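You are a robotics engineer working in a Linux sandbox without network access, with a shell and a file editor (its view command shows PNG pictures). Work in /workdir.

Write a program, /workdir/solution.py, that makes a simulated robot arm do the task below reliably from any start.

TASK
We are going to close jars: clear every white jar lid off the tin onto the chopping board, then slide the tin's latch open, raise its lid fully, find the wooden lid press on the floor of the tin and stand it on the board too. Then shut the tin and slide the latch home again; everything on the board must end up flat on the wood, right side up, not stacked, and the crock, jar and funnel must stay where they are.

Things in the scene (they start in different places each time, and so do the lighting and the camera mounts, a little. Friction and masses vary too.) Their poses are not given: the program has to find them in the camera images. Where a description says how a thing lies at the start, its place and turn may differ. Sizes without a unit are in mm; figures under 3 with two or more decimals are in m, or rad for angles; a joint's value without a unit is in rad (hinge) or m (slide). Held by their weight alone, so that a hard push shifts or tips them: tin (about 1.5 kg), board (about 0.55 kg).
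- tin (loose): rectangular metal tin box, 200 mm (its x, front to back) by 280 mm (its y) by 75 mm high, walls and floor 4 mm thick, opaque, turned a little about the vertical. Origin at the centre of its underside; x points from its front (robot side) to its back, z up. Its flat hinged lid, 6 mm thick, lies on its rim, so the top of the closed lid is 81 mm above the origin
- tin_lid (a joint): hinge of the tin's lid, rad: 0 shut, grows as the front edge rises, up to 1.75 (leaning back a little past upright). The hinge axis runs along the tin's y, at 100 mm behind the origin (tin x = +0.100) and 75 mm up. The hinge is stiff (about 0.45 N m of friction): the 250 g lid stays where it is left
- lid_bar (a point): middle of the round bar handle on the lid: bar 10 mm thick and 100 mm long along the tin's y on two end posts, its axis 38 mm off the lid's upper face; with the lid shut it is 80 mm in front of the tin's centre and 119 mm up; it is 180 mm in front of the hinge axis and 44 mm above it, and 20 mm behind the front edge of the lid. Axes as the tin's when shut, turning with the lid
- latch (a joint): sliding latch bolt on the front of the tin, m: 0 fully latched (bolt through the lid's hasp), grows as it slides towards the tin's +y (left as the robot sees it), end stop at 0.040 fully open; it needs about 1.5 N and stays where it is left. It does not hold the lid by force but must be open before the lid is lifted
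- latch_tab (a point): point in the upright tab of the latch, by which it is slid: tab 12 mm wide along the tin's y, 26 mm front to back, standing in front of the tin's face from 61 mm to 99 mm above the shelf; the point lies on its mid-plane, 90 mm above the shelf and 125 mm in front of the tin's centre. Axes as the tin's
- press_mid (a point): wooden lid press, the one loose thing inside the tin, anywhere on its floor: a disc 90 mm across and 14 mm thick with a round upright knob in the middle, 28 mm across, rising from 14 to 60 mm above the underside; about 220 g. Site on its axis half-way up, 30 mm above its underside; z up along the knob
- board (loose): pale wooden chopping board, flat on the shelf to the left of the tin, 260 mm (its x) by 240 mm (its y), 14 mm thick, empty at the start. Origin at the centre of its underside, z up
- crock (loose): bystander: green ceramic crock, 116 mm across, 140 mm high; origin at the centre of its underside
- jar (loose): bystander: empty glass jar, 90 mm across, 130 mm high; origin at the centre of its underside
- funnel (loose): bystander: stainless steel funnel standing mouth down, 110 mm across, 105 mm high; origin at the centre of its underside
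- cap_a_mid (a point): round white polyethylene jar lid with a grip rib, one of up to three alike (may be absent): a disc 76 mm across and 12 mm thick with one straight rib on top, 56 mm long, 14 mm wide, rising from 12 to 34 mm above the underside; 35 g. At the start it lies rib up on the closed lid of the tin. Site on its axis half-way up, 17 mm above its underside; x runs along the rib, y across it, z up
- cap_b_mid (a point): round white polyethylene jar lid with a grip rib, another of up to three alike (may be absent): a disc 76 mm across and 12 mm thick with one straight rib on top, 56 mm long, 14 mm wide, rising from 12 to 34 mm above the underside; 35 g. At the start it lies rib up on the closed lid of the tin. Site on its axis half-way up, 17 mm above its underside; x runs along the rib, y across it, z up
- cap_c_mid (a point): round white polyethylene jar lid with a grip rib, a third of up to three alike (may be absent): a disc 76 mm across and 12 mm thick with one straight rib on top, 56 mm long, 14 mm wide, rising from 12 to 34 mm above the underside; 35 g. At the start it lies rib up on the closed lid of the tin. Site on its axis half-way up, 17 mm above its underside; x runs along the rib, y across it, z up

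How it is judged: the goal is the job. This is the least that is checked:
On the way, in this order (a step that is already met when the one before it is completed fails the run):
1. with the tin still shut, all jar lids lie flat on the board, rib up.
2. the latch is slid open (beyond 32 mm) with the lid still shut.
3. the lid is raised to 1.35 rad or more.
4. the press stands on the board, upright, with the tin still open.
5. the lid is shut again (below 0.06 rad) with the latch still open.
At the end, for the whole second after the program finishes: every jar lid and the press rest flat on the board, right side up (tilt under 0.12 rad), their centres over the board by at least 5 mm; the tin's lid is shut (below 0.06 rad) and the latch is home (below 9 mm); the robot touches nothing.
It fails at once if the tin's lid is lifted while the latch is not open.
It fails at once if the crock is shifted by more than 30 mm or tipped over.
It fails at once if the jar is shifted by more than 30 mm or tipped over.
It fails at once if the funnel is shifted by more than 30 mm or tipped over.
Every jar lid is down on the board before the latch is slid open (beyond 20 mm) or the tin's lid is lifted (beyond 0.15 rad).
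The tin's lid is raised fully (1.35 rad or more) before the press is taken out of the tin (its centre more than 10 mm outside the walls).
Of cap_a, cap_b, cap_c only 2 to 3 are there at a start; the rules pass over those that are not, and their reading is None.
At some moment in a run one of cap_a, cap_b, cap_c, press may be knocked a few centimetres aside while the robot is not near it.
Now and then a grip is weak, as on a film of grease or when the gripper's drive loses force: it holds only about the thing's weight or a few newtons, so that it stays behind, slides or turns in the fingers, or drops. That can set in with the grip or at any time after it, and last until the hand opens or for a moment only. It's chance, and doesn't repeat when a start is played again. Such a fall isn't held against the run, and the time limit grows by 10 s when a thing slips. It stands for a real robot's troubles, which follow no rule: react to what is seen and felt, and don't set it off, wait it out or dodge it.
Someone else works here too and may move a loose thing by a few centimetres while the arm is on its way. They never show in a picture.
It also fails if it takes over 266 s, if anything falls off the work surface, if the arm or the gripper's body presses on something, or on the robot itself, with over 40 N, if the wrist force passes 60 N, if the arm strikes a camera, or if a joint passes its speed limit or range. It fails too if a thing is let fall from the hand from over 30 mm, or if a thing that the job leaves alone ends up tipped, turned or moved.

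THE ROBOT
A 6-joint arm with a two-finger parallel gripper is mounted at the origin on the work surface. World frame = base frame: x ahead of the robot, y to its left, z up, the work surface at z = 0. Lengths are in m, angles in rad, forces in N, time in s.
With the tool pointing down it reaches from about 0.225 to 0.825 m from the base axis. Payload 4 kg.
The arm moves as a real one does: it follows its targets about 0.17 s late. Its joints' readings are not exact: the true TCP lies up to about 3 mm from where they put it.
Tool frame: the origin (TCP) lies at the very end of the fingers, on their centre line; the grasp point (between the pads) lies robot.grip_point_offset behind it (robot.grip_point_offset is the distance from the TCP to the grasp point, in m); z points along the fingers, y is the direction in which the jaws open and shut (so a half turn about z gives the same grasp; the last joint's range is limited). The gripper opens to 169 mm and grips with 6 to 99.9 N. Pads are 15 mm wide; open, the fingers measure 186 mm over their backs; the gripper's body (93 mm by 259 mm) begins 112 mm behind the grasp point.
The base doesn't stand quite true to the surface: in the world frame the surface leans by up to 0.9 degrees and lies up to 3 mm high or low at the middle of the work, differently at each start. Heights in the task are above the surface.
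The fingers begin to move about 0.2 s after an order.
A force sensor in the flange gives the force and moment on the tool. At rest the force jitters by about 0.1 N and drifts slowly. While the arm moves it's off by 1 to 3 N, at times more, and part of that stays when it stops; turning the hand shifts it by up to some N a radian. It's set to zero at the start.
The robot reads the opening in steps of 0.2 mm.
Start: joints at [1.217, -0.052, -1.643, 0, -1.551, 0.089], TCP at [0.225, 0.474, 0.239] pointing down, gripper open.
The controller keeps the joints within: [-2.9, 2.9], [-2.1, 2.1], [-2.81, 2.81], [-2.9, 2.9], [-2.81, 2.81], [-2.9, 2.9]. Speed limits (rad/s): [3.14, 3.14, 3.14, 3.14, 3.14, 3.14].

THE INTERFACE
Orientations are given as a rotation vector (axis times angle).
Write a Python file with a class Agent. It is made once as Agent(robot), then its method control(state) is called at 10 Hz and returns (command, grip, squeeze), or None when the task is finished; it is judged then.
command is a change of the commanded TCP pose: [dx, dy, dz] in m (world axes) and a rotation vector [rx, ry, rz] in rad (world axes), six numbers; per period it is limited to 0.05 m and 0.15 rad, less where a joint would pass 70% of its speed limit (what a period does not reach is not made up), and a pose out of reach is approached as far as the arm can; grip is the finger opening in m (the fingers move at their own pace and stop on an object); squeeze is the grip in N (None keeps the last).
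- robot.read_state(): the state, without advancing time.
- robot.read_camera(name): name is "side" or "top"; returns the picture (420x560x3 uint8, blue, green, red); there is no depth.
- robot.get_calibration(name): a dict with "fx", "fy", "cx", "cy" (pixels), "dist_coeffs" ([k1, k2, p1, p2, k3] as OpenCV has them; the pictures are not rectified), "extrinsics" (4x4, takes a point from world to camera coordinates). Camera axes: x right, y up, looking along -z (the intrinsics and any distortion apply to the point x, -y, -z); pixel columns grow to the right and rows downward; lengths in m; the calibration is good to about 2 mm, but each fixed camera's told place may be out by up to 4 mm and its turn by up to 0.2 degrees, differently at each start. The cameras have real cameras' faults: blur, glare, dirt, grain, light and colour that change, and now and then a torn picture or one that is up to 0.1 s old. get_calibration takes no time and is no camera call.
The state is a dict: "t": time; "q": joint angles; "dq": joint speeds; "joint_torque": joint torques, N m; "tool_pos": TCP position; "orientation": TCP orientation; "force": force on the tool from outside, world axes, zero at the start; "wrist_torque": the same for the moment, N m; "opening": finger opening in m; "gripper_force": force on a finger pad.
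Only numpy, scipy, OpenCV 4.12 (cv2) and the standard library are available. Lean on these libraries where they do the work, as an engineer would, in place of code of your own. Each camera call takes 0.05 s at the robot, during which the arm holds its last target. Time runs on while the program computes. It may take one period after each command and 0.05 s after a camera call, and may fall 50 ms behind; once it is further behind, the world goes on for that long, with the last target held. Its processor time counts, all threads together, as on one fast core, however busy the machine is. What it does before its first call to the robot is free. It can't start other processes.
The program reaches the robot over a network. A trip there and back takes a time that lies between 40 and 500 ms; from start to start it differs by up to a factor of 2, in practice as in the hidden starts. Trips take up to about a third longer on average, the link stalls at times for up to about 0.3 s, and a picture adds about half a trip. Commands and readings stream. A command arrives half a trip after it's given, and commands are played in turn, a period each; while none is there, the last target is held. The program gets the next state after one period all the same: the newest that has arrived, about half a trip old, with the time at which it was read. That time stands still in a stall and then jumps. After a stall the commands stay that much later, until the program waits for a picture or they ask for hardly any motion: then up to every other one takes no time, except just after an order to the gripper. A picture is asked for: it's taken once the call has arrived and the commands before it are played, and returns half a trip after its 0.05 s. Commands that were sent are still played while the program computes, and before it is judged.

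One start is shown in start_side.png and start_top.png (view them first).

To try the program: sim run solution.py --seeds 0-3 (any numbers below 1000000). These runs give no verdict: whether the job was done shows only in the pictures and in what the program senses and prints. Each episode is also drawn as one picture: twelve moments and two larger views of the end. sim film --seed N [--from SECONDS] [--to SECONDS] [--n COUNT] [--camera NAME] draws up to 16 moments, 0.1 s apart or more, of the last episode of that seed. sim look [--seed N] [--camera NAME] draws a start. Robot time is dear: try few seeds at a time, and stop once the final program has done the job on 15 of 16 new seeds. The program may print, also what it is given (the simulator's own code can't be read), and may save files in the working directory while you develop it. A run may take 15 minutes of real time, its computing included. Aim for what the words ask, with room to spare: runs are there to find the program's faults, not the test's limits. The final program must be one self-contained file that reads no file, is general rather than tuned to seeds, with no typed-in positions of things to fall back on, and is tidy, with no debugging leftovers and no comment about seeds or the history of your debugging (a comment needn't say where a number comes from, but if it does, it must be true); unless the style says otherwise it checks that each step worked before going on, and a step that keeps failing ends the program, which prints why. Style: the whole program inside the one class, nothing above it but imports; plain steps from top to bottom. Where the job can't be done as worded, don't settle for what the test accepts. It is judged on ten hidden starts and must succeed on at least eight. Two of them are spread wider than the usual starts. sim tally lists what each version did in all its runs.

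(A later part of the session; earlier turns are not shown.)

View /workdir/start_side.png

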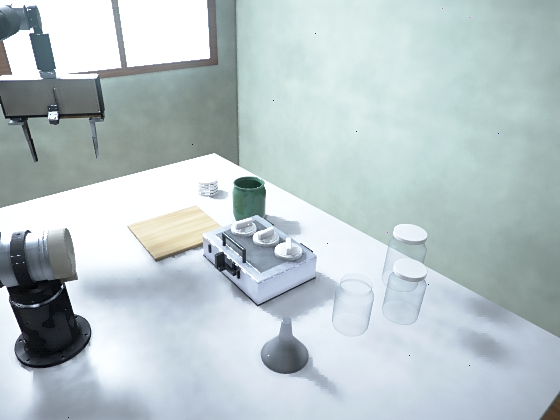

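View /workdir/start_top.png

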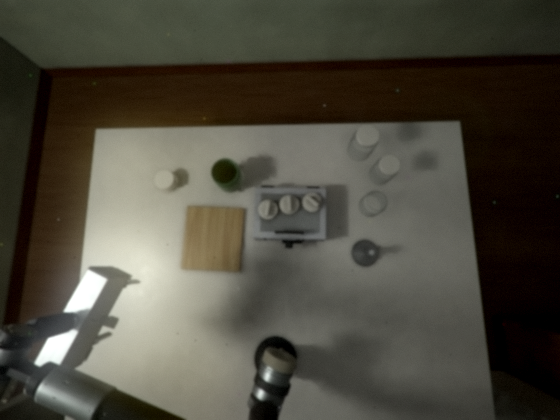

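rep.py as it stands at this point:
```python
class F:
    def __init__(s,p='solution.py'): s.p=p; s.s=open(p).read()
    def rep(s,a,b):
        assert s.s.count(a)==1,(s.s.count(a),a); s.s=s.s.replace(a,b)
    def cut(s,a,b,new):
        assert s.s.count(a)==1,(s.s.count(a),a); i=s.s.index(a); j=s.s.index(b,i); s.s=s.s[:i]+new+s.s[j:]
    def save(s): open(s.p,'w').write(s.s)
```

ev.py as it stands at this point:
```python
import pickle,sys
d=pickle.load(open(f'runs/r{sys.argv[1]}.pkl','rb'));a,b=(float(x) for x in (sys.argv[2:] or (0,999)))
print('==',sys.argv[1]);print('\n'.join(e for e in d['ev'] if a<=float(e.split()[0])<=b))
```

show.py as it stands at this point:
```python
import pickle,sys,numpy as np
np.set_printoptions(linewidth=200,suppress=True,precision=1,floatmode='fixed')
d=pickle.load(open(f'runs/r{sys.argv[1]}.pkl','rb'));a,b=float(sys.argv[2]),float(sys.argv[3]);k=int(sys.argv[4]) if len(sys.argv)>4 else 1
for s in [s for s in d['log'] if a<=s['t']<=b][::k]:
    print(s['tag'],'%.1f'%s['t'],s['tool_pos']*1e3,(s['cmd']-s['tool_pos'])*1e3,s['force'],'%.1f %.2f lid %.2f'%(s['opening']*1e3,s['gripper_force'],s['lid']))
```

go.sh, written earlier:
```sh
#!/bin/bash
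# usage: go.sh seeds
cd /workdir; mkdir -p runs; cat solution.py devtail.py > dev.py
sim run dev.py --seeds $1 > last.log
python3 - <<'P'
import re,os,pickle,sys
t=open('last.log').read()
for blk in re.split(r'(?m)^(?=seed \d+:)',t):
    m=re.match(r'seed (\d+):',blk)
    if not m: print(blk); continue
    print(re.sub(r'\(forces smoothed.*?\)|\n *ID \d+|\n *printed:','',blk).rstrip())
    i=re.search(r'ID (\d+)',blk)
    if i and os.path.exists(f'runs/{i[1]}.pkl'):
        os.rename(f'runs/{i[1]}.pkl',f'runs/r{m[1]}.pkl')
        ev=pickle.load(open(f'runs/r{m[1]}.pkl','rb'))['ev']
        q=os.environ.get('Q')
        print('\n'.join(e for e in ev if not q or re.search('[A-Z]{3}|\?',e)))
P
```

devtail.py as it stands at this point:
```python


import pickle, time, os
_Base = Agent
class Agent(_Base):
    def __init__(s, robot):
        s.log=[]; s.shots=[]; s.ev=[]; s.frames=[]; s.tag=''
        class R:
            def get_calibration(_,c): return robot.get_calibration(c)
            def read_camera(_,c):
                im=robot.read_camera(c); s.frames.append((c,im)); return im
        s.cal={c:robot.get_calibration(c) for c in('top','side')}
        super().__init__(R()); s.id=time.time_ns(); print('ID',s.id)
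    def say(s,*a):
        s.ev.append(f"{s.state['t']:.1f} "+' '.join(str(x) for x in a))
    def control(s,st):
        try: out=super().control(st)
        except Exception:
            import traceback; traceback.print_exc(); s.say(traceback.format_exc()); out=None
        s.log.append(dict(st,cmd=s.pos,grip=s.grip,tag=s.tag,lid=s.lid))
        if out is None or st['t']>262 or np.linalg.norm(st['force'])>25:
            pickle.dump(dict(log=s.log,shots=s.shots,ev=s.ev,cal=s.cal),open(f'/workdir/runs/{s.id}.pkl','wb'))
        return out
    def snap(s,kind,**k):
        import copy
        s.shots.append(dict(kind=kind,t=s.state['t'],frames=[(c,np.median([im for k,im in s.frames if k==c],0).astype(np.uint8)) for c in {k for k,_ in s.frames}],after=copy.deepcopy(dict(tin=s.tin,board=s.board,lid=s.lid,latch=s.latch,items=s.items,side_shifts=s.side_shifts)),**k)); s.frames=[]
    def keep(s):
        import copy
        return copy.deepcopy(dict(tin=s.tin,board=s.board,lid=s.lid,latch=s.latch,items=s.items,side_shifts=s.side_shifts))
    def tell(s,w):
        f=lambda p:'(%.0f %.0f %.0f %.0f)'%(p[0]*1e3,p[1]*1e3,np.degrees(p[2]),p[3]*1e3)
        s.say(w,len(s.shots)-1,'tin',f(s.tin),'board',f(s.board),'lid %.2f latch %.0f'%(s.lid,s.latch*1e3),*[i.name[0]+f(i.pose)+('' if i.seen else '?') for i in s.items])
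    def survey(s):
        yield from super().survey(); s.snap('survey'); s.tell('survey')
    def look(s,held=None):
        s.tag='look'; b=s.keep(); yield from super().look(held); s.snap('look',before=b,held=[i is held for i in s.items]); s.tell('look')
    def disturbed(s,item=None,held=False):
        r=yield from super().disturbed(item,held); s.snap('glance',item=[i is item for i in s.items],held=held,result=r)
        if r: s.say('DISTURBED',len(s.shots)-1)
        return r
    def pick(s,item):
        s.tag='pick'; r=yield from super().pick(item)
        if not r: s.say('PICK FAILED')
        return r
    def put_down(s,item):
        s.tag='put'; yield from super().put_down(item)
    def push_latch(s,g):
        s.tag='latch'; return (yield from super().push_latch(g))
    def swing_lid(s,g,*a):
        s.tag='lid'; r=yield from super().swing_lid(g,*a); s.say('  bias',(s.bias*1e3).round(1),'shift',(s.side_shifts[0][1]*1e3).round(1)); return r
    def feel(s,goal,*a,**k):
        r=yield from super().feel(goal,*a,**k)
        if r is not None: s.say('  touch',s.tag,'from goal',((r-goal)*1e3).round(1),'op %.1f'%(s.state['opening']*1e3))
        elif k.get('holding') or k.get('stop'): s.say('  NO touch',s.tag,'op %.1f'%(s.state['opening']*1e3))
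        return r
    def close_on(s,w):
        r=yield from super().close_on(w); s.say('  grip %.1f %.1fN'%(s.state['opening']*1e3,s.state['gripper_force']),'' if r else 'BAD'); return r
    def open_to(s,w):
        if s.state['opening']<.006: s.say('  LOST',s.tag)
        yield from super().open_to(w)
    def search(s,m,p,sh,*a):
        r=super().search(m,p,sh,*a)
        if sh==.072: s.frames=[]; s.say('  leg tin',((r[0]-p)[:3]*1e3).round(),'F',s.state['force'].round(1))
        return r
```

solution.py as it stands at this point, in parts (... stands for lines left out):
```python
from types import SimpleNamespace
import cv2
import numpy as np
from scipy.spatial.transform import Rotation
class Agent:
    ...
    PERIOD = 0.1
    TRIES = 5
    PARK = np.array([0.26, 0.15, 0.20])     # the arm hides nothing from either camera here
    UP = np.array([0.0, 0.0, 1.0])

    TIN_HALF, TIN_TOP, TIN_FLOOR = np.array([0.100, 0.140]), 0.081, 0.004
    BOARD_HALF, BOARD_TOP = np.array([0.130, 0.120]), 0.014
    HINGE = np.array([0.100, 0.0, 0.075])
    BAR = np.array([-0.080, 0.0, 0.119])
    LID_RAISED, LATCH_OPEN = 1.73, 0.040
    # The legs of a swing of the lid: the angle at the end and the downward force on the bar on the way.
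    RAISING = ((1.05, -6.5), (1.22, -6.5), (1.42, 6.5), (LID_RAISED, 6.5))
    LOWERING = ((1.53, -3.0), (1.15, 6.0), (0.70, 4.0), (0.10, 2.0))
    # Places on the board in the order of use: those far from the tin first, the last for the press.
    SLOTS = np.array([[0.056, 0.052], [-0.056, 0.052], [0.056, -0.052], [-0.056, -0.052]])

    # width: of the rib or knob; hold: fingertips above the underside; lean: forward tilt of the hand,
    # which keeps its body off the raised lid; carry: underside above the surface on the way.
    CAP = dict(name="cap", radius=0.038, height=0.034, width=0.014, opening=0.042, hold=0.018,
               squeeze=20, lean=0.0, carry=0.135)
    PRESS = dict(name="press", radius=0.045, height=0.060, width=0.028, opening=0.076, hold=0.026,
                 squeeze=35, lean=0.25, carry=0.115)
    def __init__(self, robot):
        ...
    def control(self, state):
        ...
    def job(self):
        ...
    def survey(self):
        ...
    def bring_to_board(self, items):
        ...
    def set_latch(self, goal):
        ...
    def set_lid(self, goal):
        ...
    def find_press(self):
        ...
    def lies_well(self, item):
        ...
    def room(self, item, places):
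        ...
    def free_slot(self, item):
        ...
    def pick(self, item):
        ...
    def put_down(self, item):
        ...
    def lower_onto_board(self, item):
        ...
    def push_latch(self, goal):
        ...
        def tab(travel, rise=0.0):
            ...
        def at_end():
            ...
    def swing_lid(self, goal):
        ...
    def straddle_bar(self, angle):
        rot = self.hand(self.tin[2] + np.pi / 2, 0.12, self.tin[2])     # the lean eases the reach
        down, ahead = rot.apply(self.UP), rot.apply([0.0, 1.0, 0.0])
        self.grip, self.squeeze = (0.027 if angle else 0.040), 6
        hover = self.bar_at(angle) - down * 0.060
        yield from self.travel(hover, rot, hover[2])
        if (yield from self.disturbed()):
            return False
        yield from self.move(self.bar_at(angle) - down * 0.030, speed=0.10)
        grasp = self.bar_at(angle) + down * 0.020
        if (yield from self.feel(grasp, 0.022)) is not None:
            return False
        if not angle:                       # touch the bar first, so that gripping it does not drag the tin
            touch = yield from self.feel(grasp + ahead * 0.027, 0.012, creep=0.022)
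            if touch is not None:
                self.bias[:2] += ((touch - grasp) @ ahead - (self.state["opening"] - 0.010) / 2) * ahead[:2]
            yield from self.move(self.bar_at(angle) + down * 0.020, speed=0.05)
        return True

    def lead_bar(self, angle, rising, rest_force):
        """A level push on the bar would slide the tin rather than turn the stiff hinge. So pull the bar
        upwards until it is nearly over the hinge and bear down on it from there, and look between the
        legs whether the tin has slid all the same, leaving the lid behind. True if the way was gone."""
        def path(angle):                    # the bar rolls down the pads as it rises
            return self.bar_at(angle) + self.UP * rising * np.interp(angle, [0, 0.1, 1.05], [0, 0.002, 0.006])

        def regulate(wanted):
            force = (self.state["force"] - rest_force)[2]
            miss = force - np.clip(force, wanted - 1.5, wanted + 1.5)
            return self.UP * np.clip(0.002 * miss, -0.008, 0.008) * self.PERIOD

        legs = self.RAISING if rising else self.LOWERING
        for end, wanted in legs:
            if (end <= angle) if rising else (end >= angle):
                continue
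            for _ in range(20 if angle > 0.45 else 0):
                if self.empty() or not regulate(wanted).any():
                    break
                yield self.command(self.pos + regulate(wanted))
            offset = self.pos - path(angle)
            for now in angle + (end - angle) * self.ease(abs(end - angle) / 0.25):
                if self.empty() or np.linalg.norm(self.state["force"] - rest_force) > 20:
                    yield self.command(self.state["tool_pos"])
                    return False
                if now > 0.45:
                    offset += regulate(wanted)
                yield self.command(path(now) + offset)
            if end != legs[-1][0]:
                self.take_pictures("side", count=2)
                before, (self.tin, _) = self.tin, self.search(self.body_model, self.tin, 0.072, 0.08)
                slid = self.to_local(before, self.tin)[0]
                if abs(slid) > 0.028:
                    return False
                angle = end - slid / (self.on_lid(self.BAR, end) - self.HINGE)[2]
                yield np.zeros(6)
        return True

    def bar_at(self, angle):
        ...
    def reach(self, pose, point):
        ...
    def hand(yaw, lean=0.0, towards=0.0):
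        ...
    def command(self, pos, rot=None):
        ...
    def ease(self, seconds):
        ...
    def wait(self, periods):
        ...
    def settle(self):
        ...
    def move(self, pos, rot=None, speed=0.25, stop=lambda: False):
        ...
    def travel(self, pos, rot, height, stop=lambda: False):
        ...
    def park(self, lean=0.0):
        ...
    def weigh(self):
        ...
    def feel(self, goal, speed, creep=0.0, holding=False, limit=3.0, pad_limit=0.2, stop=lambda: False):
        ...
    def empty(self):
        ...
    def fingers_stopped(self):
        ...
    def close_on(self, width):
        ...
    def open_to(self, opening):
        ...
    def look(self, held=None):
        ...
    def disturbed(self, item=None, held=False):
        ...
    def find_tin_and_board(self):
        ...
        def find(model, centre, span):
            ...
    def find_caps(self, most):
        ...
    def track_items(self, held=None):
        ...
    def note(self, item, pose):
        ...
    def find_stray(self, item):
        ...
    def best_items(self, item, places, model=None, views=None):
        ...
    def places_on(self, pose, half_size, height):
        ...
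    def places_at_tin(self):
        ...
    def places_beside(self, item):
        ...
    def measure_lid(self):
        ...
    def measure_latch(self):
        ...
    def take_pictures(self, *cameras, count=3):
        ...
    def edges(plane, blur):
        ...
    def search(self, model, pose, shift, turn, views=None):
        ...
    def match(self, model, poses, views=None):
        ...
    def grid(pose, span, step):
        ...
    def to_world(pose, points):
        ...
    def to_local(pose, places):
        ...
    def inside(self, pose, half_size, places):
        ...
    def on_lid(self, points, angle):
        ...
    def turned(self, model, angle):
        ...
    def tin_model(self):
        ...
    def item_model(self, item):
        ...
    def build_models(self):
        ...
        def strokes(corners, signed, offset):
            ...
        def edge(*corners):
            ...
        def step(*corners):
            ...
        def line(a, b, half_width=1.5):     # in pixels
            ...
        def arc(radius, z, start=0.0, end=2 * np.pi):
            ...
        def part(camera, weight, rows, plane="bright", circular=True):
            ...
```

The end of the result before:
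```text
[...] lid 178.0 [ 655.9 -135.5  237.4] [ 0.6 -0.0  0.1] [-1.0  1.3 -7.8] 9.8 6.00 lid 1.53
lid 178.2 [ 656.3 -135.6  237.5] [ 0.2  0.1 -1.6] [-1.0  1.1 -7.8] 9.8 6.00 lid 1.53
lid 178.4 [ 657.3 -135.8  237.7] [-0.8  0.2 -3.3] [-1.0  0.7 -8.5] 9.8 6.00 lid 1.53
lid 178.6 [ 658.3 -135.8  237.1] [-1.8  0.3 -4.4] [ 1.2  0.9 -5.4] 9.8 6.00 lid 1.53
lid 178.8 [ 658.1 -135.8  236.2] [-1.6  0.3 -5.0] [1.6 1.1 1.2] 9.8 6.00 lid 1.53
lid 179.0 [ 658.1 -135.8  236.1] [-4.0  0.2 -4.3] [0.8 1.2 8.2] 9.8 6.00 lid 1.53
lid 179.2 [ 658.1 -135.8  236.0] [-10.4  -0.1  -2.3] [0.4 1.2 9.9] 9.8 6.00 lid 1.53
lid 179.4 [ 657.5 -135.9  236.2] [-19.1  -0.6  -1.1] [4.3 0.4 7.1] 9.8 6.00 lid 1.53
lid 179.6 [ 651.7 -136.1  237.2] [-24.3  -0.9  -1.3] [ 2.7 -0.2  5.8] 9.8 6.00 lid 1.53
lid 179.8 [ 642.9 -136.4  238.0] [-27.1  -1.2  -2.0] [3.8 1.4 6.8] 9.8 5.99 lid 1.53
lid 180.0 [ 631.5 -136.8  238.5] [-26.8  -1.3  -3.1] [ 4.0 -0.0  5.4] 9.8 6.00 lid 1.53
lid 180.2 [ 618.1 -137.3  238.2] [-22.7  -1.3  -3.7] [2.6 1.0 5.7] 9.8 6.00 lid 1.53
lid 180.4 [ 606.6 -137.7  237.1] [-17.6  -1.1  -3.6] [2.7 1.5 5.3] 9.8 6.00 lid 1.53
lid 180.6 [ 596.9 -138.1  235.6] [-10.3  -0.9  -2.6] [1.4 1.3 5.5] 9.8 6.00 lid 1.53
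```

```bash
cd /workdir && cp solution.py v6.py && cat > /tmp/e3.py <<'EOF'
import sys; sys.path.insert(0,'/workdir')
from rep import F
f=F()
f.cut('''    # The legs of a swing''','''    # Places on the board''','''    OVER_HINGE = 1.33                       # the lid's angle with the bar straight above the hinge
    # The legs of a swing of the lid: angle at the end, downward force on the bar, whether it is the dash.
    RAISING = ((0.92, -6.5, False), (1.50, -5.0, True), (LID_RAISED, 6.5, False))
    LOWERING = ((1.15, -4.0, True), (0.70, 4.0, False), (0.10, 2.0, False))
''')
f.cut('''        """A level push on the bar would''','''        def regulate(wanted)''','''        """A level push on the bar would slide the tin rather than turn the stiff hinge. So pull the bar
        upwards until it is nearly over the hinge and bear down on it from there. In between neither helps:
        dash through, so that the tin's inertia holds it back. Look between the legs whether the tin has
        slid all the same. True if the whole way was gone."""
        def path(angle):
            rolled = np.interp(angle, [0, 0.1, 0.92], [0, 0.002, 0.006]) if rising else 0   # down the pads
            to_go = self.OVER_HINGE - angle if rising else angle - self.OVER_HINGE
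            return self.bar_at(angle) + self.UP * (rolled + np.interp(to_go, [0.08, 0.26], [-0.008, 0]))

''')
f.rep("for end, wanted in legs:","for end, wanted, dash in legs:")
f.rep("self.ease(abs(end - angle) / 0.25)","self.ease(abs(end - angle) / (0.9 if dash else 0.27))")
f.rep("                if now > 0.45:\n","                if now > 0.45 and not dash:\n")
f.save()
EOF
python3 /tmp/e3.py; cat > cyc.py <<'EOF'

_Dev = Agent
class Agent(_Dev):
    def job(s):
        yield from s.survey()
        s.items=[]
        yield from s.set_latch(s.LATCH_OPEN)
        yield from s.set_lid(s.LID_RAISED)
        press = SimpleNamespace(**s.PRESS); s.note(press, s.best_items(press, s.places_at_tin())[0][0]); s.items=[press]
        yield from s.bring_to_board([press])
        yield from s.set_lid(0.0)
        yield from s.set_lid(s.LID_RAISED)
        yield from s.set_lid(0.0)
    def room(s,item,places): return np.ones(places.shape[:-1])
EOF
X=cyc.py ./go.sh 48,34
```

```text

seed 48: stopped at 97.36 s: the arm or the gripper's body pressed on something with over 40 N (97.36 s, 2.26 s of it while the program computed)
  peaks : {'wrist_N': 45.4, 'joint_speed': 0.52}
seed 34: ran (206.91 s, 5.56 s of it while the program computed)
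  peaks : {'wrist_N': 12.5, 'joint_speed': 0.52}
    Stopped: the lid stays at 1.21 rad, not 1.73 rad.
seed 34 drawn, picture: /workdir/pics/film_76_34.png
seed 48 drawn, picture: /workdir/pics/film_76_48.png
2 run
2.0 survey 0 tin (577 -95 2 0) board (526 241 4 0) lid 0.00 latch 2 c(575 -64 70 81) c(612 -172 -21 81)
15.2   touch latch from goal [ 2.1 -7.9  0.2] op 44.0
20.7 look 2 tin (577 -94 2 0) board (526 241 3 0) lid 0.00 latch 38
30.1   touch lid from goal [-14.6   0.2  -2.3] op 40.0
32.1   grip 9.8 6.0N 
35.8   leg tin [  0.   2. -20.] F [ 0.7 -0.3 -6.9]
38.0   leg tin [0. 1. 5.] F [-3.7  0.4  3.4]
41.8   bias [-2.7 -0.1  0. ] shift [-3.5  0.5]
46.5 look 4 tin (577 -94 1 0) board (526 242 4 0) lid 1.71 latch 37
54.4   grip 27.3 35.0N 
60.9   touch put from goal [-0.1  0.3 18.4] op 27.3
66.5 look 7 tin (577 -94 1 0) board (527 242 4 0) lid 1.71 latch 37 p(470 181 0 14)
75.6   grip 9.8 6.0N 
78.5   leg tin [-77.   2. -10.] F [3.9 0.3 5.6]
81.8   bias [-2.7 -0.1  0. ] shift [-3.5  0.5]
86.6 look 9 tin (489 -92 1 0) board (526 242 3 0) lid 1.63 latch 37 p(471 179 0 14)
94.7   grip 9.8 6.0N 
96.1   leg tin [-2.  1. 10.] F [ 3.6 -0.9  6.5]
100.0   leg tin [0. 1. 0.] F [-0.5  2.2  5.2]
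107.8   touch lid from goal [ 5.   0.7 24. ] op 9.8
109.7   bias [-2.7 -0.1  0. ] shift [-3.5  0.5]
114.8 look 11 tin (489 -94 1 0) board (526 240 4 0) lid 0.00 latch 39 p(471 180 0 14)
124.7   touch lid from goal [-12.9  -0.   -2. ] op 40.0
126.4   grip 9.8 6.0N 
130.1   leg tin [  2.   4. -20.] F [-0.4 -0.2 -6.9]
131.6   leg tin [31. -5. 10.] F [-3.8 -0.1 11.9]
134.9   bias [-3.7 -0.1  0. ] shift [-3.5  0.5]
139.6 look 13 tin (522 -94 1 0) board (527 242 4 0) lid 1.31 latch 35 p(470 178 0 14)
147.8   grip 9.8 6.0N 
149.0   leg tin [34.  0.  0.] F [  0.6  -1.1 -10.9]
151.3   bias [-3.7 -0.1  0. ] shift [-3.5  0.5]
155.9 look 15 tin (558 -95 1 0) board (527 242 4 0) lid 1.27 latch 37 p(470 181 0 14)
164.0   grip 9.8 6.0N 
165.2   leg tin [42.  3.  0.] F [-1.9 -0.7 -9.8]
167.6   bias [-3.7 -0.1  0. ] shift [-3.5  0.5]
172.3 look 17 tin (604 -94 1 0) board (527 242 4 0) lid 1.22 latch 36 p(470 181 0 14)
180.4   grip 9.8 6.0N 
181.6   leg tin [46.  0.  5.] F [-0.   0.3 -9.7]
183.9   bias [-3.7 -0.1  0. ] shift [-3.5  0.5]
188.6 look 19 tin (655 -94 1 0) board (527 242 4 0) lid 1.21 latch 36 p(470 181 0 14)
196.8   grip 9.8 6.0N 
198.0   leg tin [46.  1. -5.] F [  0.2   0.4 -10.1]
200.3   bias [-3.7 -0.1  0. ] shift [-3.5  0.5]
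205.5 look 21 tin (705 -92 1 0) board (527 242 4 0) lid 1.21 latch 36 p(471 181 0 14)
```

```bash
cd /workdir && ls -t runs | head -3; python3 ev.py 48; python3 show.py 48 94 98 1 | tail -25; python3 show.py 34 75.5 79.3 1;  python3 show.py 34 129.5 132.5 1; python3 show.py 34 147.5 150 1
```

View /workdir/pics/film_76_48.png

```text
r34.pkl
r52.pkl
r51.pkl
== 48
2.0 survey 0 tin (583 -140 2 0) board (524 214 0 0) lid 0.00 latch 2 c(619 -136 -24 81) c(595 -51 -27 81) c(622 -226 -1 81)
11.1   grip 14.0 19.6N 
19.3   touch put from goal [1.8 0.3 9.4] op 14.0
25.5 look 3 tin (583 -141 3 0) board (534 225 1 0) lid 0.00 latch 4 c(619 -136 -24 81) c(576 263 -4 14) c(623 -226 -1 81)
32.5   grip 13.8 19.9N 
41.3   touch put from goal [-0.5 -0.7  7.6] op 13.8
47.2 look 6 tin (583 -141 3 0) board (534 226 1 0) lid 0.00 latch 4 c(475 274 1 14) c(576 263 -4 14) c(622 -225 -1 81)
54.9   grip 14.0 12.4N 
64.8   touch put from goal [-0.8 -1.   0.5] op 14.0
71.4 look 9 tin (583 -141 3 0) board (534 225 1 0) lid 0.00 latch 4 c(475 274 1 14) c(576 264 -2 14) c(588 151 -1 14)
83.6   touch latch from goal [-0.6 -3.  -0.3] op 44.0
89.4 look 11 tin (582 -140 3 0) board (534 225 1 0) lid 0.00 latch 40 c(474 274 0 14) c(576 263 -3 14) c(588 151 -1 14)
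98.6   touch lid from goal [-17.3  -0.1  -2.8] op 40.0
100.5   grip 9.8 6.0N 
105.0   leg tin [ 3. -1. -5.] F [-2.2  0.8 -3.8]
108.3   leg tin [6. 1. 5.] F [-2.2  1.8 -5.9]
110.6   leg tin [0. 0. 5.] F [-2.1  1.5  4.7]
116.3   bias [-5.4 -0.3  0. ] shift [-4.  10.5]
121.6 look 13 tin (593 -140 3 0) board (534 225 1 0) lid 1.72 latch 40 c(475 274 1 14) c(576 264 -4 14) c(589 151 -1 14)
130.2   grip 27.3 35.0N 
138.8   touch put from goal [0.2 0.1 9.4] op 27.3
145.0 look 16 tin (593 -140 3 0) board (534 226 1 0) lid 1.72 latch 40 c(475 274 -1 14) c(575 264 -7 14) c(589 151 1 14) p(479 165 0 14)
154.3   grip 9.8 6.0N 
156.0   leg tin [-2.  0.  0.] F [ 1.9  1.6 -5.1]
159.2   leg tin [-66.  -2.  -5.] F [3.6 1.2 9.8]
162.5   bias [-5.4 -0.3  0. ] shift [-4.  10.5]
167.7 look 18 tin (523 -142 3 0) board (534 225 1 0) lid 1.53 latch 42 c(475 274 -4 14) c(575 264 -7 14) c(589 152 -1 14) p(479 165 0 14)
176.2   grip 9.8 6.0N 
177.3   leg tin [0. 1. 5.] F [-0.2  0.5 -7. ]
180.7   leg tin [  4.  -1. -10.] F [1.3 1.3 5. ]
183.6   leg tin [1. 0. 5.] F [1.1 3.7 2.5]
191.2   touch lid from goal [ 5.   0.1 22.5] op 8.9
193.1   bias [-5.4 -0.3  0. ] shift [-4.  10.5]
198.5 look 20 tin (528 -142 3 0) board (534 225 1 0) lid 0.00 latch 40 c(475 274 -4 14) c(575 264 -7 14) c(589 152 -1 14) p(479 165 0 14)
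208.3   touch latch from goal [-1.5 16.9 -1.4] op 44.0
214.2 look 22 tin (528 -143 3 0) board (534 225 1 0) lid 0.00 latch 2 c(476 274 -4 14) c(575 264 -7 14) c(589 152 -1 14) p(479 165 0 14)
lid 95.5 [ 501.8 -142.9  119.0] [ 1.5 -0.5 -9.5] [-0.4  1.0  0.2] 40.0 0.00 lid 0.00
lid 95.6 [ 502.0 -142.9  116.8] [ 1.5 -0.5 -9.5] [-0.6  1.4  0.2] 40.0 0.00 lid 0.00
lid 95.7 [ 502.3 -142.9  114.6] [ 1.5 -0.5 -9.5] [0.0 1.5 0.3] 40.0 0.00 lid 0.00
lid 95.8 [ 502.6 -142.9  112.3] [ 1.4 -0.5 -9.3] [ 0.2  1.7 -0.1] 40.0 0.00 lid 0.00
lid 95.9 [ 502.9 -142.9  110.1] [ 1.4 -0.5 -9.3] [0.0 1.7 0.2] 40.0 0.00 lid 0.00
lid 96.0 [ 503.1 -142.9  108.1] [ 1.4 -0.5 -8.9] [0.4 1.1 0.4] 40.0 0.00 lid 0.00
lid 96.1 [ 503.4 -142.8  105.9] [ 1.1 -0.5 -6.7] [0.4 1.1 0.5] 40.0 0.00 lid 0.00
lid 96.2 [ 503.6 -142.8  103.7] [ 0.9 -0.6 -4.6] [0.2 1.3 0.3] 40.0 0.00 lid 0.00
lid 96.3 [ 503.9 -142.8  101.6] [ 0.6 -0.6 -2.4] [ 0.3  1.2 -0.0] 40.0 0.00 lid 0.00
lid 96.4 [ 504.0 -142.8   99.8] [ 0.5 -0.6 -0.6] [-0.3  1.4  0.2] 40.0 0.00 lid 0.00
lid 96.5 [ 504.2 -142.8   98.9] [ 0.3 -0.6  0.3] [0.0 1.2 0.1] 40.0 0.00 lid 0.00
lid 96.6 [ 504.2 -142.8   98.6] [ 0.3 -0.6  0.5] [0.1 1.1 0.2] 40.0 0.00 lid 0.00
lid 96.7 [ 504.3 -142.8   98.6] [ 0.2 -0.6  0.6] [0.3 0.8 0.1] 40.0 0.00 lid 0.00
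lid 96.8 [ 504.3 -142.8   98.6] [ 0.2 -0.6  0.6] [-0.1  1.0  0.3] 40.0 0.00 lid 0.00
lid 96.9 [ 504.3 -142.8   98.5] [ 0.2 -0.6  0.6] [0.1 0.9 0.4] 40.0 0.00 lid 0.00
lid 97.0 [ 504.3 -142.8   98.5] [ 1.4 -0.5  0.8] [0.1 1.2 0.3] 40.0 0.00 lid 0.00
lid 97.1 [ 504.3 -142.8   98.5] [ 2.6 -0.5  0.9] [0.3 1.3 0.2] 40.0 0.00 lid 0.00
lid 97.2 [ 504.3 -142.8   98.5] [ 3.8 -0.4  1.1] [0.3 1.0 0.5] 40.0 0.00 lid 0.00
lid 97.3 [ 504.2 -142.8   98.4] [ 5.0 -0.4  1.3] [0.1 1.2 0.7] 40.0 0.00 lid 0.00
lid 97.4 [ 504.1 -142.6   97.7] [ 6.3 -0.5  2.2] [0.2 0.9 0.9] 40.0 0.00 lid 0.00
lid 97.5 [ 504.2 -142.3   96.7] [ 6.9 -0.8  3.3] [0.0 1.0 0.3] 40.0 0.00 lid 0.00
lid 97.6 [ 505.6 -142.3   97.2] [ 6.1 -0.8  2.8] [-0.3  0.8  0.3] 40.0 0.00 lid 0.00
lid 97.7 [ 507.5 -142.3   98.0] [ 4.7 -0.7  2.1] [-0.4  0.4  0.2] 40.0 0.00 lid 0.00
lid 97.8 [ 509.0 -142.3   98.6] [ 3.8 -0.6  1.6] [-0.2  1.4 -0.1] 40.0 0.00 lid 0.00
lid 97.9 [ 510.1 -142.3   98.9] [ 3.3 -0.6  1.3] [0.1 0.7 0.2] 40.0 0.00 lid 0.00
lid 75.5 [746.9 -92.6 227.5] [-1.7  0.8 -0.2] [2.8 0.3 6.4] 9.8 6.00 lid 1.71
lid 75.6 [746.9 -92.6 227.5] [-1.7  0.7  0.6] [3.0 0.1 6.5] 9.8 6.00 lid 1.71
lid 75.7 [746.9 -92.6 227.5] [-1.7  0.7  1.3] [2.8 0.4 6.5] 9.8 6.00 lid 1.71
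lid 75.8 [746.9 -92.6 227.5] [-1.7  0.8  2.2] [2.8 0.4 6.4] 9.8 6.00 lid 1.71
lid 75.9 [746.9 -92.6 227.6] [-1.7  0.8  2.9] [2.9 0.2 6.3] 9.8 6.00 lid 1.71
lid 76.0 [746.9 -92.6 227.6] [-1.7  0.8  3.7] [ 3.9 -0.0  4.7] 9.8 6.00 lid 1.71
lid 76.1 [746.2 -92.6 227.7] [-1.0  0.7  4.2] [ 4.7 -0.9  0.7] 9.8 6.00 lid 1.71
lid 76.2 [744.2 -92.5 227.8] [1.0 0.6 4.2] [ 3.7 -0.6 -1.8] 9.8 6.00 lid 1.71
lid 76.2 [744.0 -92.4 227.8] [1.2 0.6 4.2] [ 3.3 -0.4 -2.0] 9.8 6.00 lid 1.71
lid 76.2 [744.0 -92.4 227.8] [1.2 0.6 4.2] [ 3.3 -0.4 -2.0] 9.8 6.00 lid 1.71
lid 76.5 [741.6 -92.5 228.9] [3.6 0.6 2.9] [ 2.0 -0.5 -5.9] 9.8 6.00 lid 1.71
lid 76.6 [741.6 -92.5 229.0] [3.7 0.6 2.4] [ 0.5 -0.5 -7.4] 9.8 6.00 lid 1.71
lid 76.7 [741.6 -92.5 229.2] [3.6 0.6 1.5] [-0.5 -0.2 -8.4] 9.8 6.00 lid 1.71
lid 76.8 [741.9 -92.5 229.7] [3.3 0.6 0.5] [-0.1 -0.4 -7.8] 9.8 6.00 lid 1.71
lid 76.9 [742.1 -92.5 229.9] [ 3.1  0.6 -0.2] [-0.6  0.0 -7.8] 9.8 6.00 lid 1.71
lid 77.0 [742.6 -92.5 230.0] [ 2.6  0.7 -0.9] [-0.8  0.3 -7.8] 9.8 6.00 lid 1.71
lid 77.1 [743.4 -92.6 230.1] [ 1.8  0.7 -1.6] [-0.8  0.3 -8.3] 9.8 6.00 lid 1.71
lid 77.2 [744.0 -92.6 230.1] [ 1.3  0.7 -2.3] [-0.9  0.2 -8.4] 9.8 6.00 lid 1.71
lid 77.3 [744.5 -92.7 230.2] [ 0.7  0.8 -3.0] [-0.9  0.4 -8.3] 9.8 6.00 lid 1.71
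lid 77.4 [745.0 -92.6 229.9] [ 0.3  0.7 -3.0] [ 0.1  0.2 -6.6] 9.8 6.00 lid 1.71
lid 77.5 [745.4 -92.6 229.1] [-0.2  0.7 -2.3] [ 1.4 -0.4 -5.6] 9.8 6.00 lid 1.71
lid 77.6 [745.4 -92.6 229.0] [-3.5  0.7 -0.9] [ 2.1 -0.5 -2.7] 9.8 6.00 lid 1.71
lid 77.7 [745.4 -92.6 229.0] [-12.5   0.6   2.2] [ 2.4 -0.5 -1.4] 9.8 6.00 lid 1.71
lid 77.8 [745.4 -92.6 228.9] [-25.9   0.5   4.9] [ 1.8 -0.8  1.3] 9.8 6.00 lid 1.71
lid 77.9 [745.5 -92.6 228.9] [-41.9   0.3   4.1] [ 2.5 -1.1  2.6] 9.8 6.00 lid 1.71
lid 78.0 [743.7 -92.4 229.3] [-57.3  -0.0   2.4] [ 6.5 -1.0  1.9] 9.8 6.00 lid 1.71
lid 78.1 [735.9 -92.0 230.6] [-65.9  -0.7   1.3] [ 6.2 -0.3  1.3] 9.8 5.99 lid 1.71
lid 78.2 [723.9 -91.9 232.3] [-67.6  -0.8  -1.5] [5.6 0.2 2.0] 9.8 6.00 lid 1.71
lid 78.3 [710.1 -92.2 233.4] [-63.2  -0.7  -3.9] [ 5.6 -0.1  3.5] 9.8 5.99 lid 1.71
lid 78.4 [695.8 -92.4 233.8] [-52.5  -0.5  -4.9] [ 4.5 -0.3  3.7] 9.8 5.99 lid 1.71
lid 78.5 [679.6 -92.6 233.9] [-36.3  -0.3  -4.9] [3.9 0.3 5.6] 9.8 5.99 lid 1.71
lid 79.1 [644.9 -93.3 233.9] [-1.6  0.4 -4.9] [ 7.2 -0.3 11.5] 9.8 5.99 lid 1.71
lid 79.2 [644.9 -93.3 233.9] [-1.6  0.4 -4.9] [ 7.2 -0.5 11.4] 9.8 5.99 lid 1.71
lid 129.6 [493.4 -93.0 219.6] [15.1 -0.2  8.1] [ 2.1 -0.4 -9.7] 9.8 6.00 lid 0.00
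lid 129.7 [497.4 -93.0 221.9] [13.3 -0.1  6.7] [ 1.7 -0.4 -9.1] 9.8 6.00 lid 0.00
lid 129.8 [501.0 -92.9 223.9] [11.3 -0.2  5.3] [ 0.9 -0.1 -8.9] 9.8 6.00 lid 0.00
lid 129.9 [504.2 -92.9 225.6] [ 9.0 -0.2  4.0] [ 0.9  0.1 -8.6] 9.8 6.00 lid 0.00
lid 130.0 [507.2 -92.9 227.0] [ 6.4 -0.2  2.7] [ 0.5 -0.4 -7.9] 9.8 6.00 lid 0.00
lid 130.1 [509.5 -92.8 228.1] [ 4.1 -0.2  1.7] [-0.4 -0.2 -6.9] 9.8 6.00 lid 0.00
lid 130.7 [513.3 -92.8 229.7] [ 3.8 -0.2  1.6] [-2.2  0.1 -4.2] 9.8 6.00 lid 0.00
lid 130.8 [513.3 -92.8 229.7] [13.1 -0.3  5.2] [-2.0  0.2 -3.9] 9.8 6.00 lid 0.00
lid 130.9 [513.5 -92.8 229.8] [26.7 -0.2  9.5] [-2.3  0.5 -2.9] 9.8 6.00 lid 0.00
lid 131.0 [515.1 -92.8 230.5] [41.9 -0.3  8.8] [-2.6  0.2 -2.6] 9.8 6.00 lid 0.00
lid 131.1 [521.3 -92.8 232.9] [53.7 -0.3  4.5] [-2.3  0.7 -4.4] 9.8 6.00 lid 0.00
lid 131.2 [531.7 -92.9 236.2] [60.5 -0.2  1.7] [-4.0  0.4 -2.5] 9.8 6.00 lid 0.00
lid 131.2 [543.4 -93.2 238.8] [63.3  0.1 -1.7] [-4.6 -0.2  1.8] 9.8 6.00 lid 0.00
lid 131.4 [562.0 -93.9 240.7] [54.7  0.8 -4.8] [-3.6  0.7  7.4] 9.8 5.99 lid 0.00
lid 131.5 [577.5 -94.7 241.6] [42.9  1.7 -6.3] [-2.8  0.5  9.5] 9.8 6.00 lid 0.00
lid 131.6 [594.1 -95.2 242.4] [26.3  2.2 -7.1] [-3.8 -0.1 11.9] 9.8 6.00 lid 0.00
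lid 132.1 [622.2 -94.9 240.8] [-1.8  1.9 -5.5] [-1.5 -0.4 11.2] 9.8 6.00 lid 0.00
lid 132.2 [622.3 -94.9 240.8] [-1.9  1.9 -5.5] [-1.5 -0.6 10.7] 9.8 6.00 lid 0.00
lid 132.3 [622.3 -94.9 240.8] [-1.9  1.9 -5.5] [-1.4 -0.1 10.7] 9.8 6.00 lid 0.00
lid 132.3 [622.3 -94.9 240.8] [-1.9  1.9 -5.5] [-1.5 -0.1 10.8] 9.8 6.00 lid 0.00
lid 132.3 [622.3 -94.9 240.8] [-1.9  1.9 -5.5] [-1.5 -0.1 10.8] 9.8 6.00 lid 0.00
lid 147.6 [618.4 -93.6 240.2] [-2.2 -0.1  0.2] [ 1.5 -0.3  3.4] 9.8 6.00 lid 1.31
lid 147.7 [618.4 -93.6 240.2] [-2.2 -0.1  0.2] [ 2.1 -0.2  3.4] 9.8 6.00 lid 1.31
lid 147.8 [618.4 -93.6 240.2] [-2.2 -0.1  1.0] [ 1.8 -0.2  3.6] 9.8 6.00 lid 1.31
lid 147.9 [618.4 -93.6 240.2] [-2.2 -0.1  1.8] [ 1.5 -0.2  3.5] 9.8 6.00 lid 1.31
lid 148.0 [618.4 -93.6 240.2] [-2.2 -0.1  2.6] [ 1.7 -0.5  3.6] 9.8 6.00 lid 1.31
lid 148.1 [618.4 -93.6 240.2] [-2.2 -0.1  3.4] [ 2.9 -0.1  3.3] 9.8 6.00 lid 1.31
lid 148.2 [617.5 -93.6 240.2] [-1.2 -0.0  4.2] [ 3.8 -0.4  3.7] 9.8 6.00 lid 1.31
lid 148.3 [616.2 -93.6 240.3] [ 0.0 -0.0  4.8] [ 3.3 -1.2 -0.2] 9.8 6.00 lid 1.31
lid 148.3 [615.5 -93.6 240.4] [ 0.8 -0.0  4.8] [ 3.6 -1.0 -2.9] 9.8 6.00 lid 1.31
lid 148.5 [614.7 -93.5 240.5] [ 5.2 -0.1  4.7] [ 2.7 -0.9 -6.1] 9.8 6.00 lid 1.31
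lid 148.6 [613.3 -93.3 241.2] [15.3 -0.2  3.8] [ 0.5 -0.4 -6.6] 9.8 6.00 lid 1.31
lid 148.7 [613.2 -93.3 241.4] [25.9 -0.1  2.8] [-0.7 -0.6 -9.8] 9.8 6.00 lid 1.31
lid 148.8 [615.3 -93.5 241.7] [32.4  0.1  1.5] [ -1.0  -0.4 -10.9] 9.8 6.00 lid 1.31
lid 148.9 [621.6 -93.8 242.7] [29.8  0.5 -0.1] [-1.3 -0.6 -9.9] 9.8 6.00 lid 1.31
lid 149.0 [630.5 -94.1 243.2] [20.8  0.8 -0.7] [  0.6  -1.1 -10.9] 9.8 6.00 lid 1.31
lid 149.5 [650.5 -93.0 241.8] [ 0.8 -0.3  0.7] [ -0.8  -0.4 -10.0] 9.8 6.00 lid 1.31
lid 149.6 [650.7 -92.9 241.9] [ 0.6 -0.3  0.7] [ -0.6  -0.1 -10.5] 9.8 6.00 lid 1.31
lid 149.7 [650.8 -92.9 241.9] [ 0.5 -0.3  0.6] [-0.4 -0.3 -9.9] 9.8 6.00 lid 1.31
lid 149.8 [650.9 -92.9 241.9] [ 0.4 -0.3  0.7] [-0.8 -0.5 -9.9] 9.8 6.00 lid 1.31
lid 149.9 [653.3 -93.2 244.3] [-2.0 -0.1 -1.7] [ 1.4 -0.3  0.0] 21.8 0.00 lid 1.31
lid 150.0 [653.6 -92.8 244.7] [-2.3 -0.4 -2.1] [ 0.9 -0.1 -0.3] 26.4 0.00 lid 1.31
```

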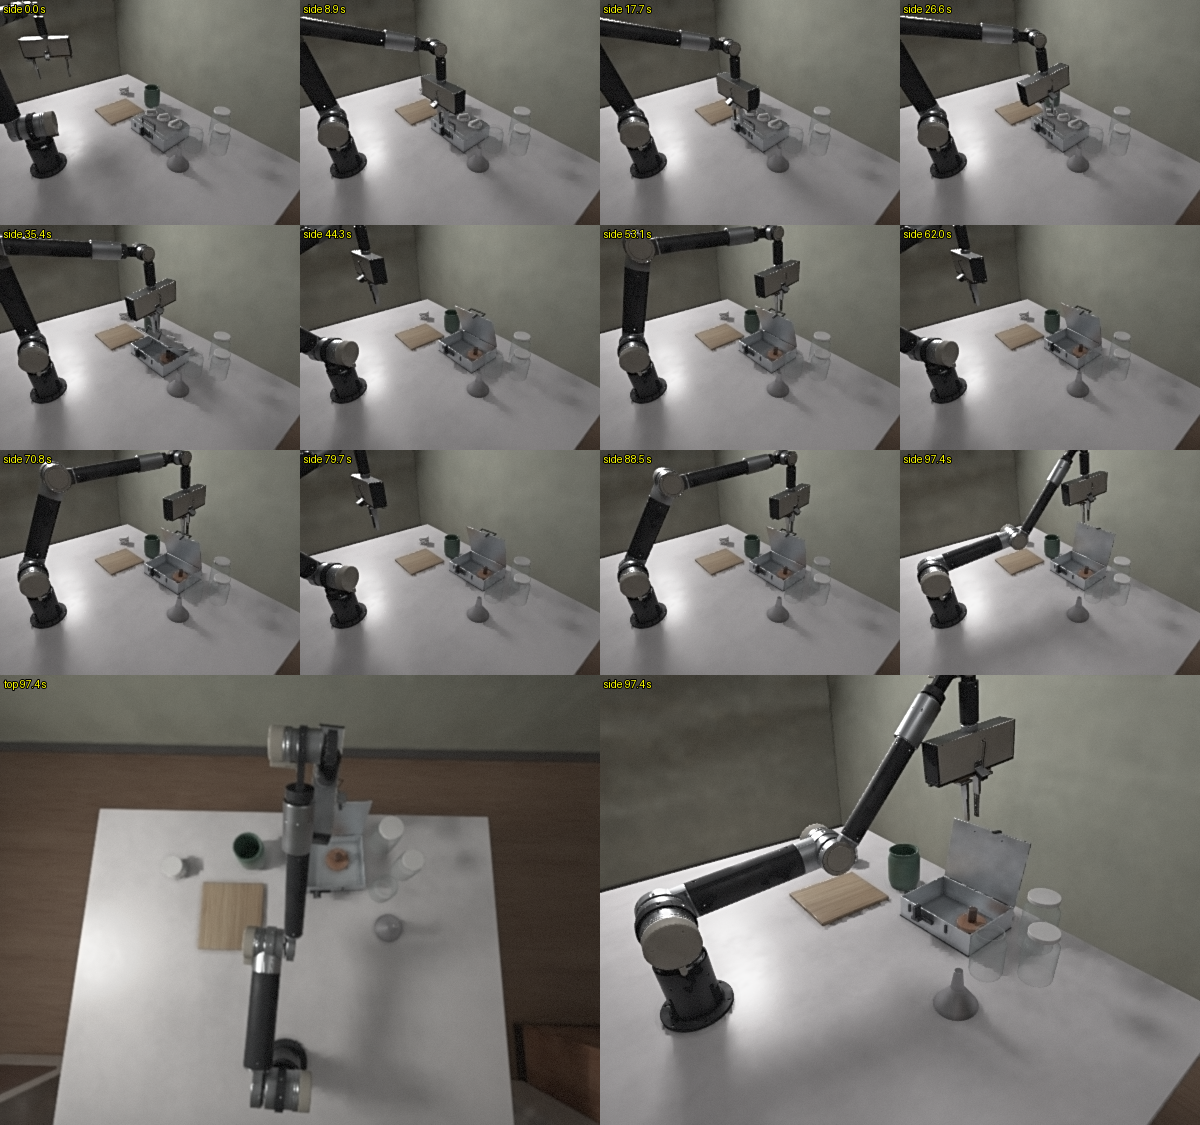

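```bash
cd /workdir && cat > kin.py <<'EOF'
import pickle,numpy as np,glob
from scipy.spatial.transform import Rotation as R
from scipy.optimize import least_squares
Q=[];P=[];Z=[]
for s in (43,45,46,47,48,49,50,51,52,39,40,41,42,44):
    L=pickle.load(open(f'runs/r{s}.pkl','rb'))['log']
    q=np.array([l['q'] for l in L]); k=abs(q[:,2]).argmin(); print(s,'min elbow',q[k].round(2),L[k]['tool_pos'].round(3),L[k]['tag'], 'max|q|',abs(q).max(0).round(2))
    for l in L[::20]: Q.append(l['q']);P.append(l['tool_pos']);Z.append(R.from_rotvec(l['orientation']).apply([0,0,1]))
Q,P,Z=map(np.array,(Q,P,Z))
def res(p):
    d,h,a,b,o=p; W=P-d*Z-[0,0,h]; return np.sqrt(a+b*np.cos(Q[:,2]+o))-np.linalg.norm(W,axis=1)
r=least_squares(res,[.4,.25,.45,.4,0]); print(r.x,abs(r.fun).max(),np.sqrt(r.x[2]+r.x[3]))
d,h,a,b,o=r.x
for lean in(0.12,.25,.35,.5):
  for z in(.225,.31): print(lean,z,'max r',np.sqrt(a+b-(z+d*np.cos(lean)-h)**2)+d*np.sin(lean))
EOF
python3 kin.py; python3 - <<'EOF'
import pickle,glob,numpy as np,sys
sys.path.insert(0,'/workdir')
T=[]
for f in glob.glob('/workdir/runs/r*.pkl'):
    a=pickle.load(open(f,'rb'))['shots'][0]['after']; T.append(np.r_[a['tin'][:3],a['board'][:3]])
T=np.array(T); print(len(T),T.min(0).round(3),T.max(0).round(3))
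EOF
```

```text
43 min elbow [-0.16  0.52 -0.84  0.03 -1.66 -1.8 ] [ 0.766 -0.156  0.311] look max|q| [1.22 0.65 2.28 0.15 1.82 1.94]
45 min elbow [-0.14  0.42 -0.98  0.02 -1.62 -1.78] [ 0.734 -0.141  0.31 ] look max|q| [1.22 0.65 2.3  0.15 1.82 1.91]
46 min elbow [ 0.1   0.38 -1.03 -0.01 -1.61 -1.48] [0.738 0.025 0.311] look max|q| [1.22 0.9  2.32 0.21 1.82 1.51]
47 min elbow [ 0.68  0.59 -1.03  0.   -1.52  0.75] [0.63  0.446 0.152] pick max|q| [1.22 0.65 2.19 0.22 1.82 1.83]
48 min elbow [-0.12  0.45 -0.94  0.02 -1.64 -1.74] [ 0.749 -0.13   0.311] look max|q| [1.22 0.65 2.21 0.16 1.83 1.87]
49 min elbow [ 0.12  0.35 -1.07 -0.01 -1.6  -1.46] [0.726 0.038 0.311] look max|q| [1.22 0.65 2.16 0.21 1.82 1.8 ]
50 min elbow [ 0.05  0.31 -1.12  0.   -1.59 -1.62] [ 0.711 -0.009  0.309] look max|q| [1.22 0.65 2.25 0.22 1.82 1.65]
51 min elbow [-0.09  0.38 -1.03  0.01 -1.61 -1.61] [ 0.727 -0.114  0.312] look max|q| [1.22 0.65 2.16 0.12 1.82 1.63]
52 min elbow [ 0.    0.34 -1.09 -0.02 -1.6  -1.45] [ 0.72  -0.052  0.309] look max|q| [1.22 0.65 2.18 0.23 1.82 1.6 ]
39 min elbow [-0.19  0.45 -0.93  0.01 -1.64 -1.71] [ 0.739 -0.182  0.313] look max|q| [1.22 0.65 2.29 0.16 1.82 1.79]
40 min elbow [-0.16  0.37 -1.04  0.01 -1.61 -1.63] [ 0.716 -0.163  0.308] look max|q| [1.22 0.65 2.35 0.17 1.82 1.67]
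41 min elbow [ 0.13  0.33 -1.09 -0.01 -1.6  -1.52] [0.719 0.047 0.31 ] look max|q| [1.22 0.65 2.17 0.22 1.82 1.53]
42 min elbow [-0.15  0.46 -0.91  0.02 -1.64 -1.76] [ 0.749 -0.151  0.313] look max|q| [1.22 0.65 2.33 0.15 1.82 1.87]
44 min elbow [ 0.05  0.33 -1.1   0.01 -1.6  -1.63] [ 0.716 -0.008  0.311] look max|q| [1.22 0.65 2.16 0.23 1.82 1.69]
[ 0.39748448  0.23867318  0.47525128  0.4430711  -0.02454596] 0.006005791677930805 0.9582913885308311
0.12 0.225 max r 0.9269001361993429
0.12 0.31 max r 0.8849667711492362
0.25 0.225 max r 0.981710030198611
0.25 0.31 max r 0.9409374204377542
0.35 0.225 max r 1.024513321189882
0.35 0.31 max r 0.985150389127584
0.5 0.225 max r 1.0883366456346166
0.5 0.31 max r 1.0518391142273984
Traceback (most recent call last):
  File "<stdin>", line 5, in <module>
_pickle.UnpicklingError: pickle data was truncated
```

```bash
cd /workdir && cp v6.py solution.py && cat > /tmp/e4.py <<'EOF'
import sys; sys.path.insert(0,'/workdir')
from rep import F
f=F()
f.cut('''    # The legs of a swing''','''    # Places on the board''','''    # The legs of a swing of the lid: angle at the end, downward force on the bar, speed. The leg over the hinge
    # is brisk, so that the tin's inertia helps to hold it back.
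    RAISING = ((1.05, -6.5, 0.27), (1.22, -6.5, 0.25), (1.45, 6.5, 0.6), (LID_RAISED, 6.5, 0.27))
    LOWERING = ((1.44, -5.0, 0.25), (1.15, 6.5, 0.6), (0.70, 4.0, 0.30), (0.10, 2.0, 0.30))
''')
f.rep("for end, wanted in legs:","for end, wanted, speed in legs:")
f.rep("self.ease(abs(end - angle) / 0.25)","self.ease(abs(end - angle) / speed)")
f.rep('''        hover = self.bar_at(angle) - down * 0.060
''','''        if np.linalg.norm(self.bar_at(self.LID_RAISED)[:2]) > 0.87:     # the stretched elbow could flip over
            raise RuntimeError("the tin is too far away to swing its lid")
        hover = self.bar_at(angle) - down * 0.060
''')
f.save()
f=F('devtail.py')
f.rep("if out is None or st['t']>262 or","if out is None or len(s.log)%100==0 or st['t']>262 or")
f.save()
EOF
python3 /tmp/e4.py; X=cyc.py ./go.sh 48,34
```

```text

seed 48: ran (192.39 s, 4.3 s of it while the program computed)
  peaks : {'wrist_N': 12.19, 'joint_speed': 0.53}; upsets: ['board was moved 16 mm at 61.1 s']
    Done.
2.0 survey 0 tin (583 -140 2 0) board (524 214 0 0) lid 0.00 latch 2 c(619 -136 -24 81) c(595 -51 -27 81) c(622 -226 -1 81)
16.4   touch latch from goal [ 1.8 -4.9  0.2] op 44.0
22.0 look 2 tin (583 -140 3 0) board (524 214 0 0) lid 0.00 latch 39
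31.0   touch lid from goal [-17.8  -0.7  -2.7] op 40.0
32.8   grip 9.8 6.0N 
36.9   leg tin [-1. -1. -5.] F [-2.4  1.5 -5.2]
39.0   leg tin [8. 0. 5.] F [-2.2  0.7 -8.3]
41.2   leg tin [3. 0. 0.] F [-3.6  1.8  5.8]
45.3   bias [-5.9 -0.3  0. ] shift [-4.  10.5]
50.4 look 4 tin (594 -140 3 0) board (524 214 0 0) lid 1.72 latch 40
59.0   grip 27.3 35.0N 
63.4 DISTURBED 6
68.0 look 7 tin (594 -140 3 0) board (534 225 1 0) lid 1.72 latch 40 p(616 -188 0 4)
74.2   touch look from goal [ 0.4 -0.7  9.1] op 27.3
80.4 look 9 tin (594 -140 3 0) board (534 226 1 0) lid 1.72 latch 40 p(479 165 0 14)
89.7   grip 9.8 6.0N 
91.8   leg tin [-5. -1. -5.] F [ 2.6  1.4 -5.2]
94.0   leg tin [-1.  0. -5.] F [3.1 1.2 7.6]
97.7   leg tin [-1. -1.  5.] F [-0.9 -1.3  4.4]
104.0   touch lid from goal [ 4.5 -0.6 22.8] op 9.8
105.9   bias [-5.9 -0.3  0. ] shift [-4.  10.5]
111.2 look 11 tin (585 -139 3 0) board (534 226 1 0) lid 0.00 latch 40 p(479 165 0 14)
121.5   touch lid from goal [-11.1  -0.7  -2.4] op 40.0
123.3   grip 9.8 6.0N 
127.4   leg tin [ 2. -1. -5.] F [-1.9  1.5 -4.6]
129.1   leg tin [15.  1. 15.] F [ -0.6   1.1 -10.6]
132.3   leg tin [46.  3.  0.] F [-3.9  0.7  6. ]
134.7   bias [-5.2 -0.2  0. ] shift [-4.  10.5]
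139.8 look 13 tin (652 -136 4 0) board (534 226 1 0) lid 1.19 latch 41 p(479 165 0 14)
148.2   grip 9.8 6.0N 
149.3   leg tin [11.  1.  0.] F [ -1.2   0.9 -10.7]
151.7   leg tin [ 8. -2.  5.] F [-3.6  0.9  5.9]
155.8   bias [-5.2 -0.2  0. ] shift [-4.  10.5]
161.3 look 15 tin (672 -137 4 0) board (534 226 1 0) lid 1.73 latch 40 p(479 164 0 14)
170.2   grip 9.8 6.0N 
172.3   leg tin [-3.  1.  5.] F [ 2.3  1.3 -5.4]
174.9   leg tin [-3. -1.  0.] F [3.7 1.1 7.1]
178.2   leg tin [0. 0. 0.] F [1.3 1.1 0.3]
183.7   touch lid from goal [ 5.4  0.6 26.1] op 9.8
185.6   bias [-5.2 -0.2  0. ] shift [-4.  10.5]
191.0 look 17 tin (667 -136 5 0) board (534 226 1 0) lid 0.00 latch 40 p(479 165 0 14)
seed 34: ran (165.01 s, 3.2 s of it while the program computed)
  peaks : {'wrist_N': 13.36, 'joint_speed': 0.52}
    Done.
seed 34 drawn, picture: /workdir/pics/film_78_34.png
seed 48 drawn, picture: /workdir/pics/film_78_48.png
2 run
2.0 survey 0 tin (577 -95 2 0) board (526 241 4 0) lid 0.00 latch 2 c(575 -64 70 81) c(612 -172 -21 81)
15.2   touch latch from goal [ 2.2 -7.5  0.2] op 44.0
20.6 look 2 tin (577 -94 2 0) board (526 241 3 0) lid 0.00 latch 38
30.0   touch lid from goal [-14.6   0.2  -2.3] op 40.0
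31.8   grip 9.8 6.0N 
35.9   leg tin [  0.   3. -15.] F [-1.6 -0.2 -3.2]
38.9   leg tin [ 1. -1.  0.] F [-3.1  0.4  1.6]
42.1   leg tin [ 5. -1.  0.] F [-2.2  2.5  7. ]
46.0   bias [-2.7 -0.1  0. ] shift [-3.5  0.5]
50.8 look 4 tin (582 -93 1 0) board (526 241 4 0) lid 1.71 latch 38
58.9   grip 27.3 35.0N 
66.3   touch put from goal [-0.2  0.4 13.1] op 27.3
71.8 look 7 tin (582 -93 1 0) board (527 242 4 0) lid 1.71 latch 38 p(471 180 0 14)
81.4   grip 9.8 6.0N 
83.5   leg tin [-2.  1.  0.] F [ 2.3 -0.4 -5.7]
85.4   leg tin [0. 1. 0.] F [ 2.8 -0.6  7.1]
88.9   leg tin [ 0. -1. -5.] F [-0.6 -2.5  5.1]
96.4   touch lid from goal [ 3.7 -0.3 22.7] op 9.8
98.3   bias [-2.7 -0.1  0. ] shift [-3.5  0.5]
103.2 look 9 tin (580 -92 1 0) board (526 242 3 0) lid 0.00 latch 38 p(471 180 0 14)
113.5   touch lid from goal [-11.6   0.   -2.6] op 40.0
115.3   grip 9.8 6.0N 
119.4   leg tin [  4.   2. -15.] F [-1.3  0.2 -4.2]
121.8   leg tin [11.  0. 10.] F [ -0.6  -0.  -10.9]
124.7   leg tin [ 5. -1. -5.] F [-1.8  0.7  7.1]
128.8   bias [-2.6 -0.1  0. ] shift [-3.5  0.5]
133.8 look 11 tin (600 -91 1 0) board (527 242 4 0) lid 1.70 latch 37 p(471 180 0 14)
142.0   grip 9.8 6.0N 
144.0   leg tin [-3.  1.  0.] F [ 3.  -0.4 -5.3]
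146.0   leg tin [0. 0. 0.] F [ 3.4 -0.1  8.7]
149.2   leg tin [0. 1. 0.] F [-0.1 -3.1  4.5]
156.6   touch lid from goal [ 4.4  0.2 21.1] op 9.8
158.5   bias [-2.6 -0.1  0. ] shift [-3.5  0.5]
163.6 look 13 tin (596 -90 2 0) board (527 242 4 0) lid 0.00 latch 39 p(471 180 0 14)
```

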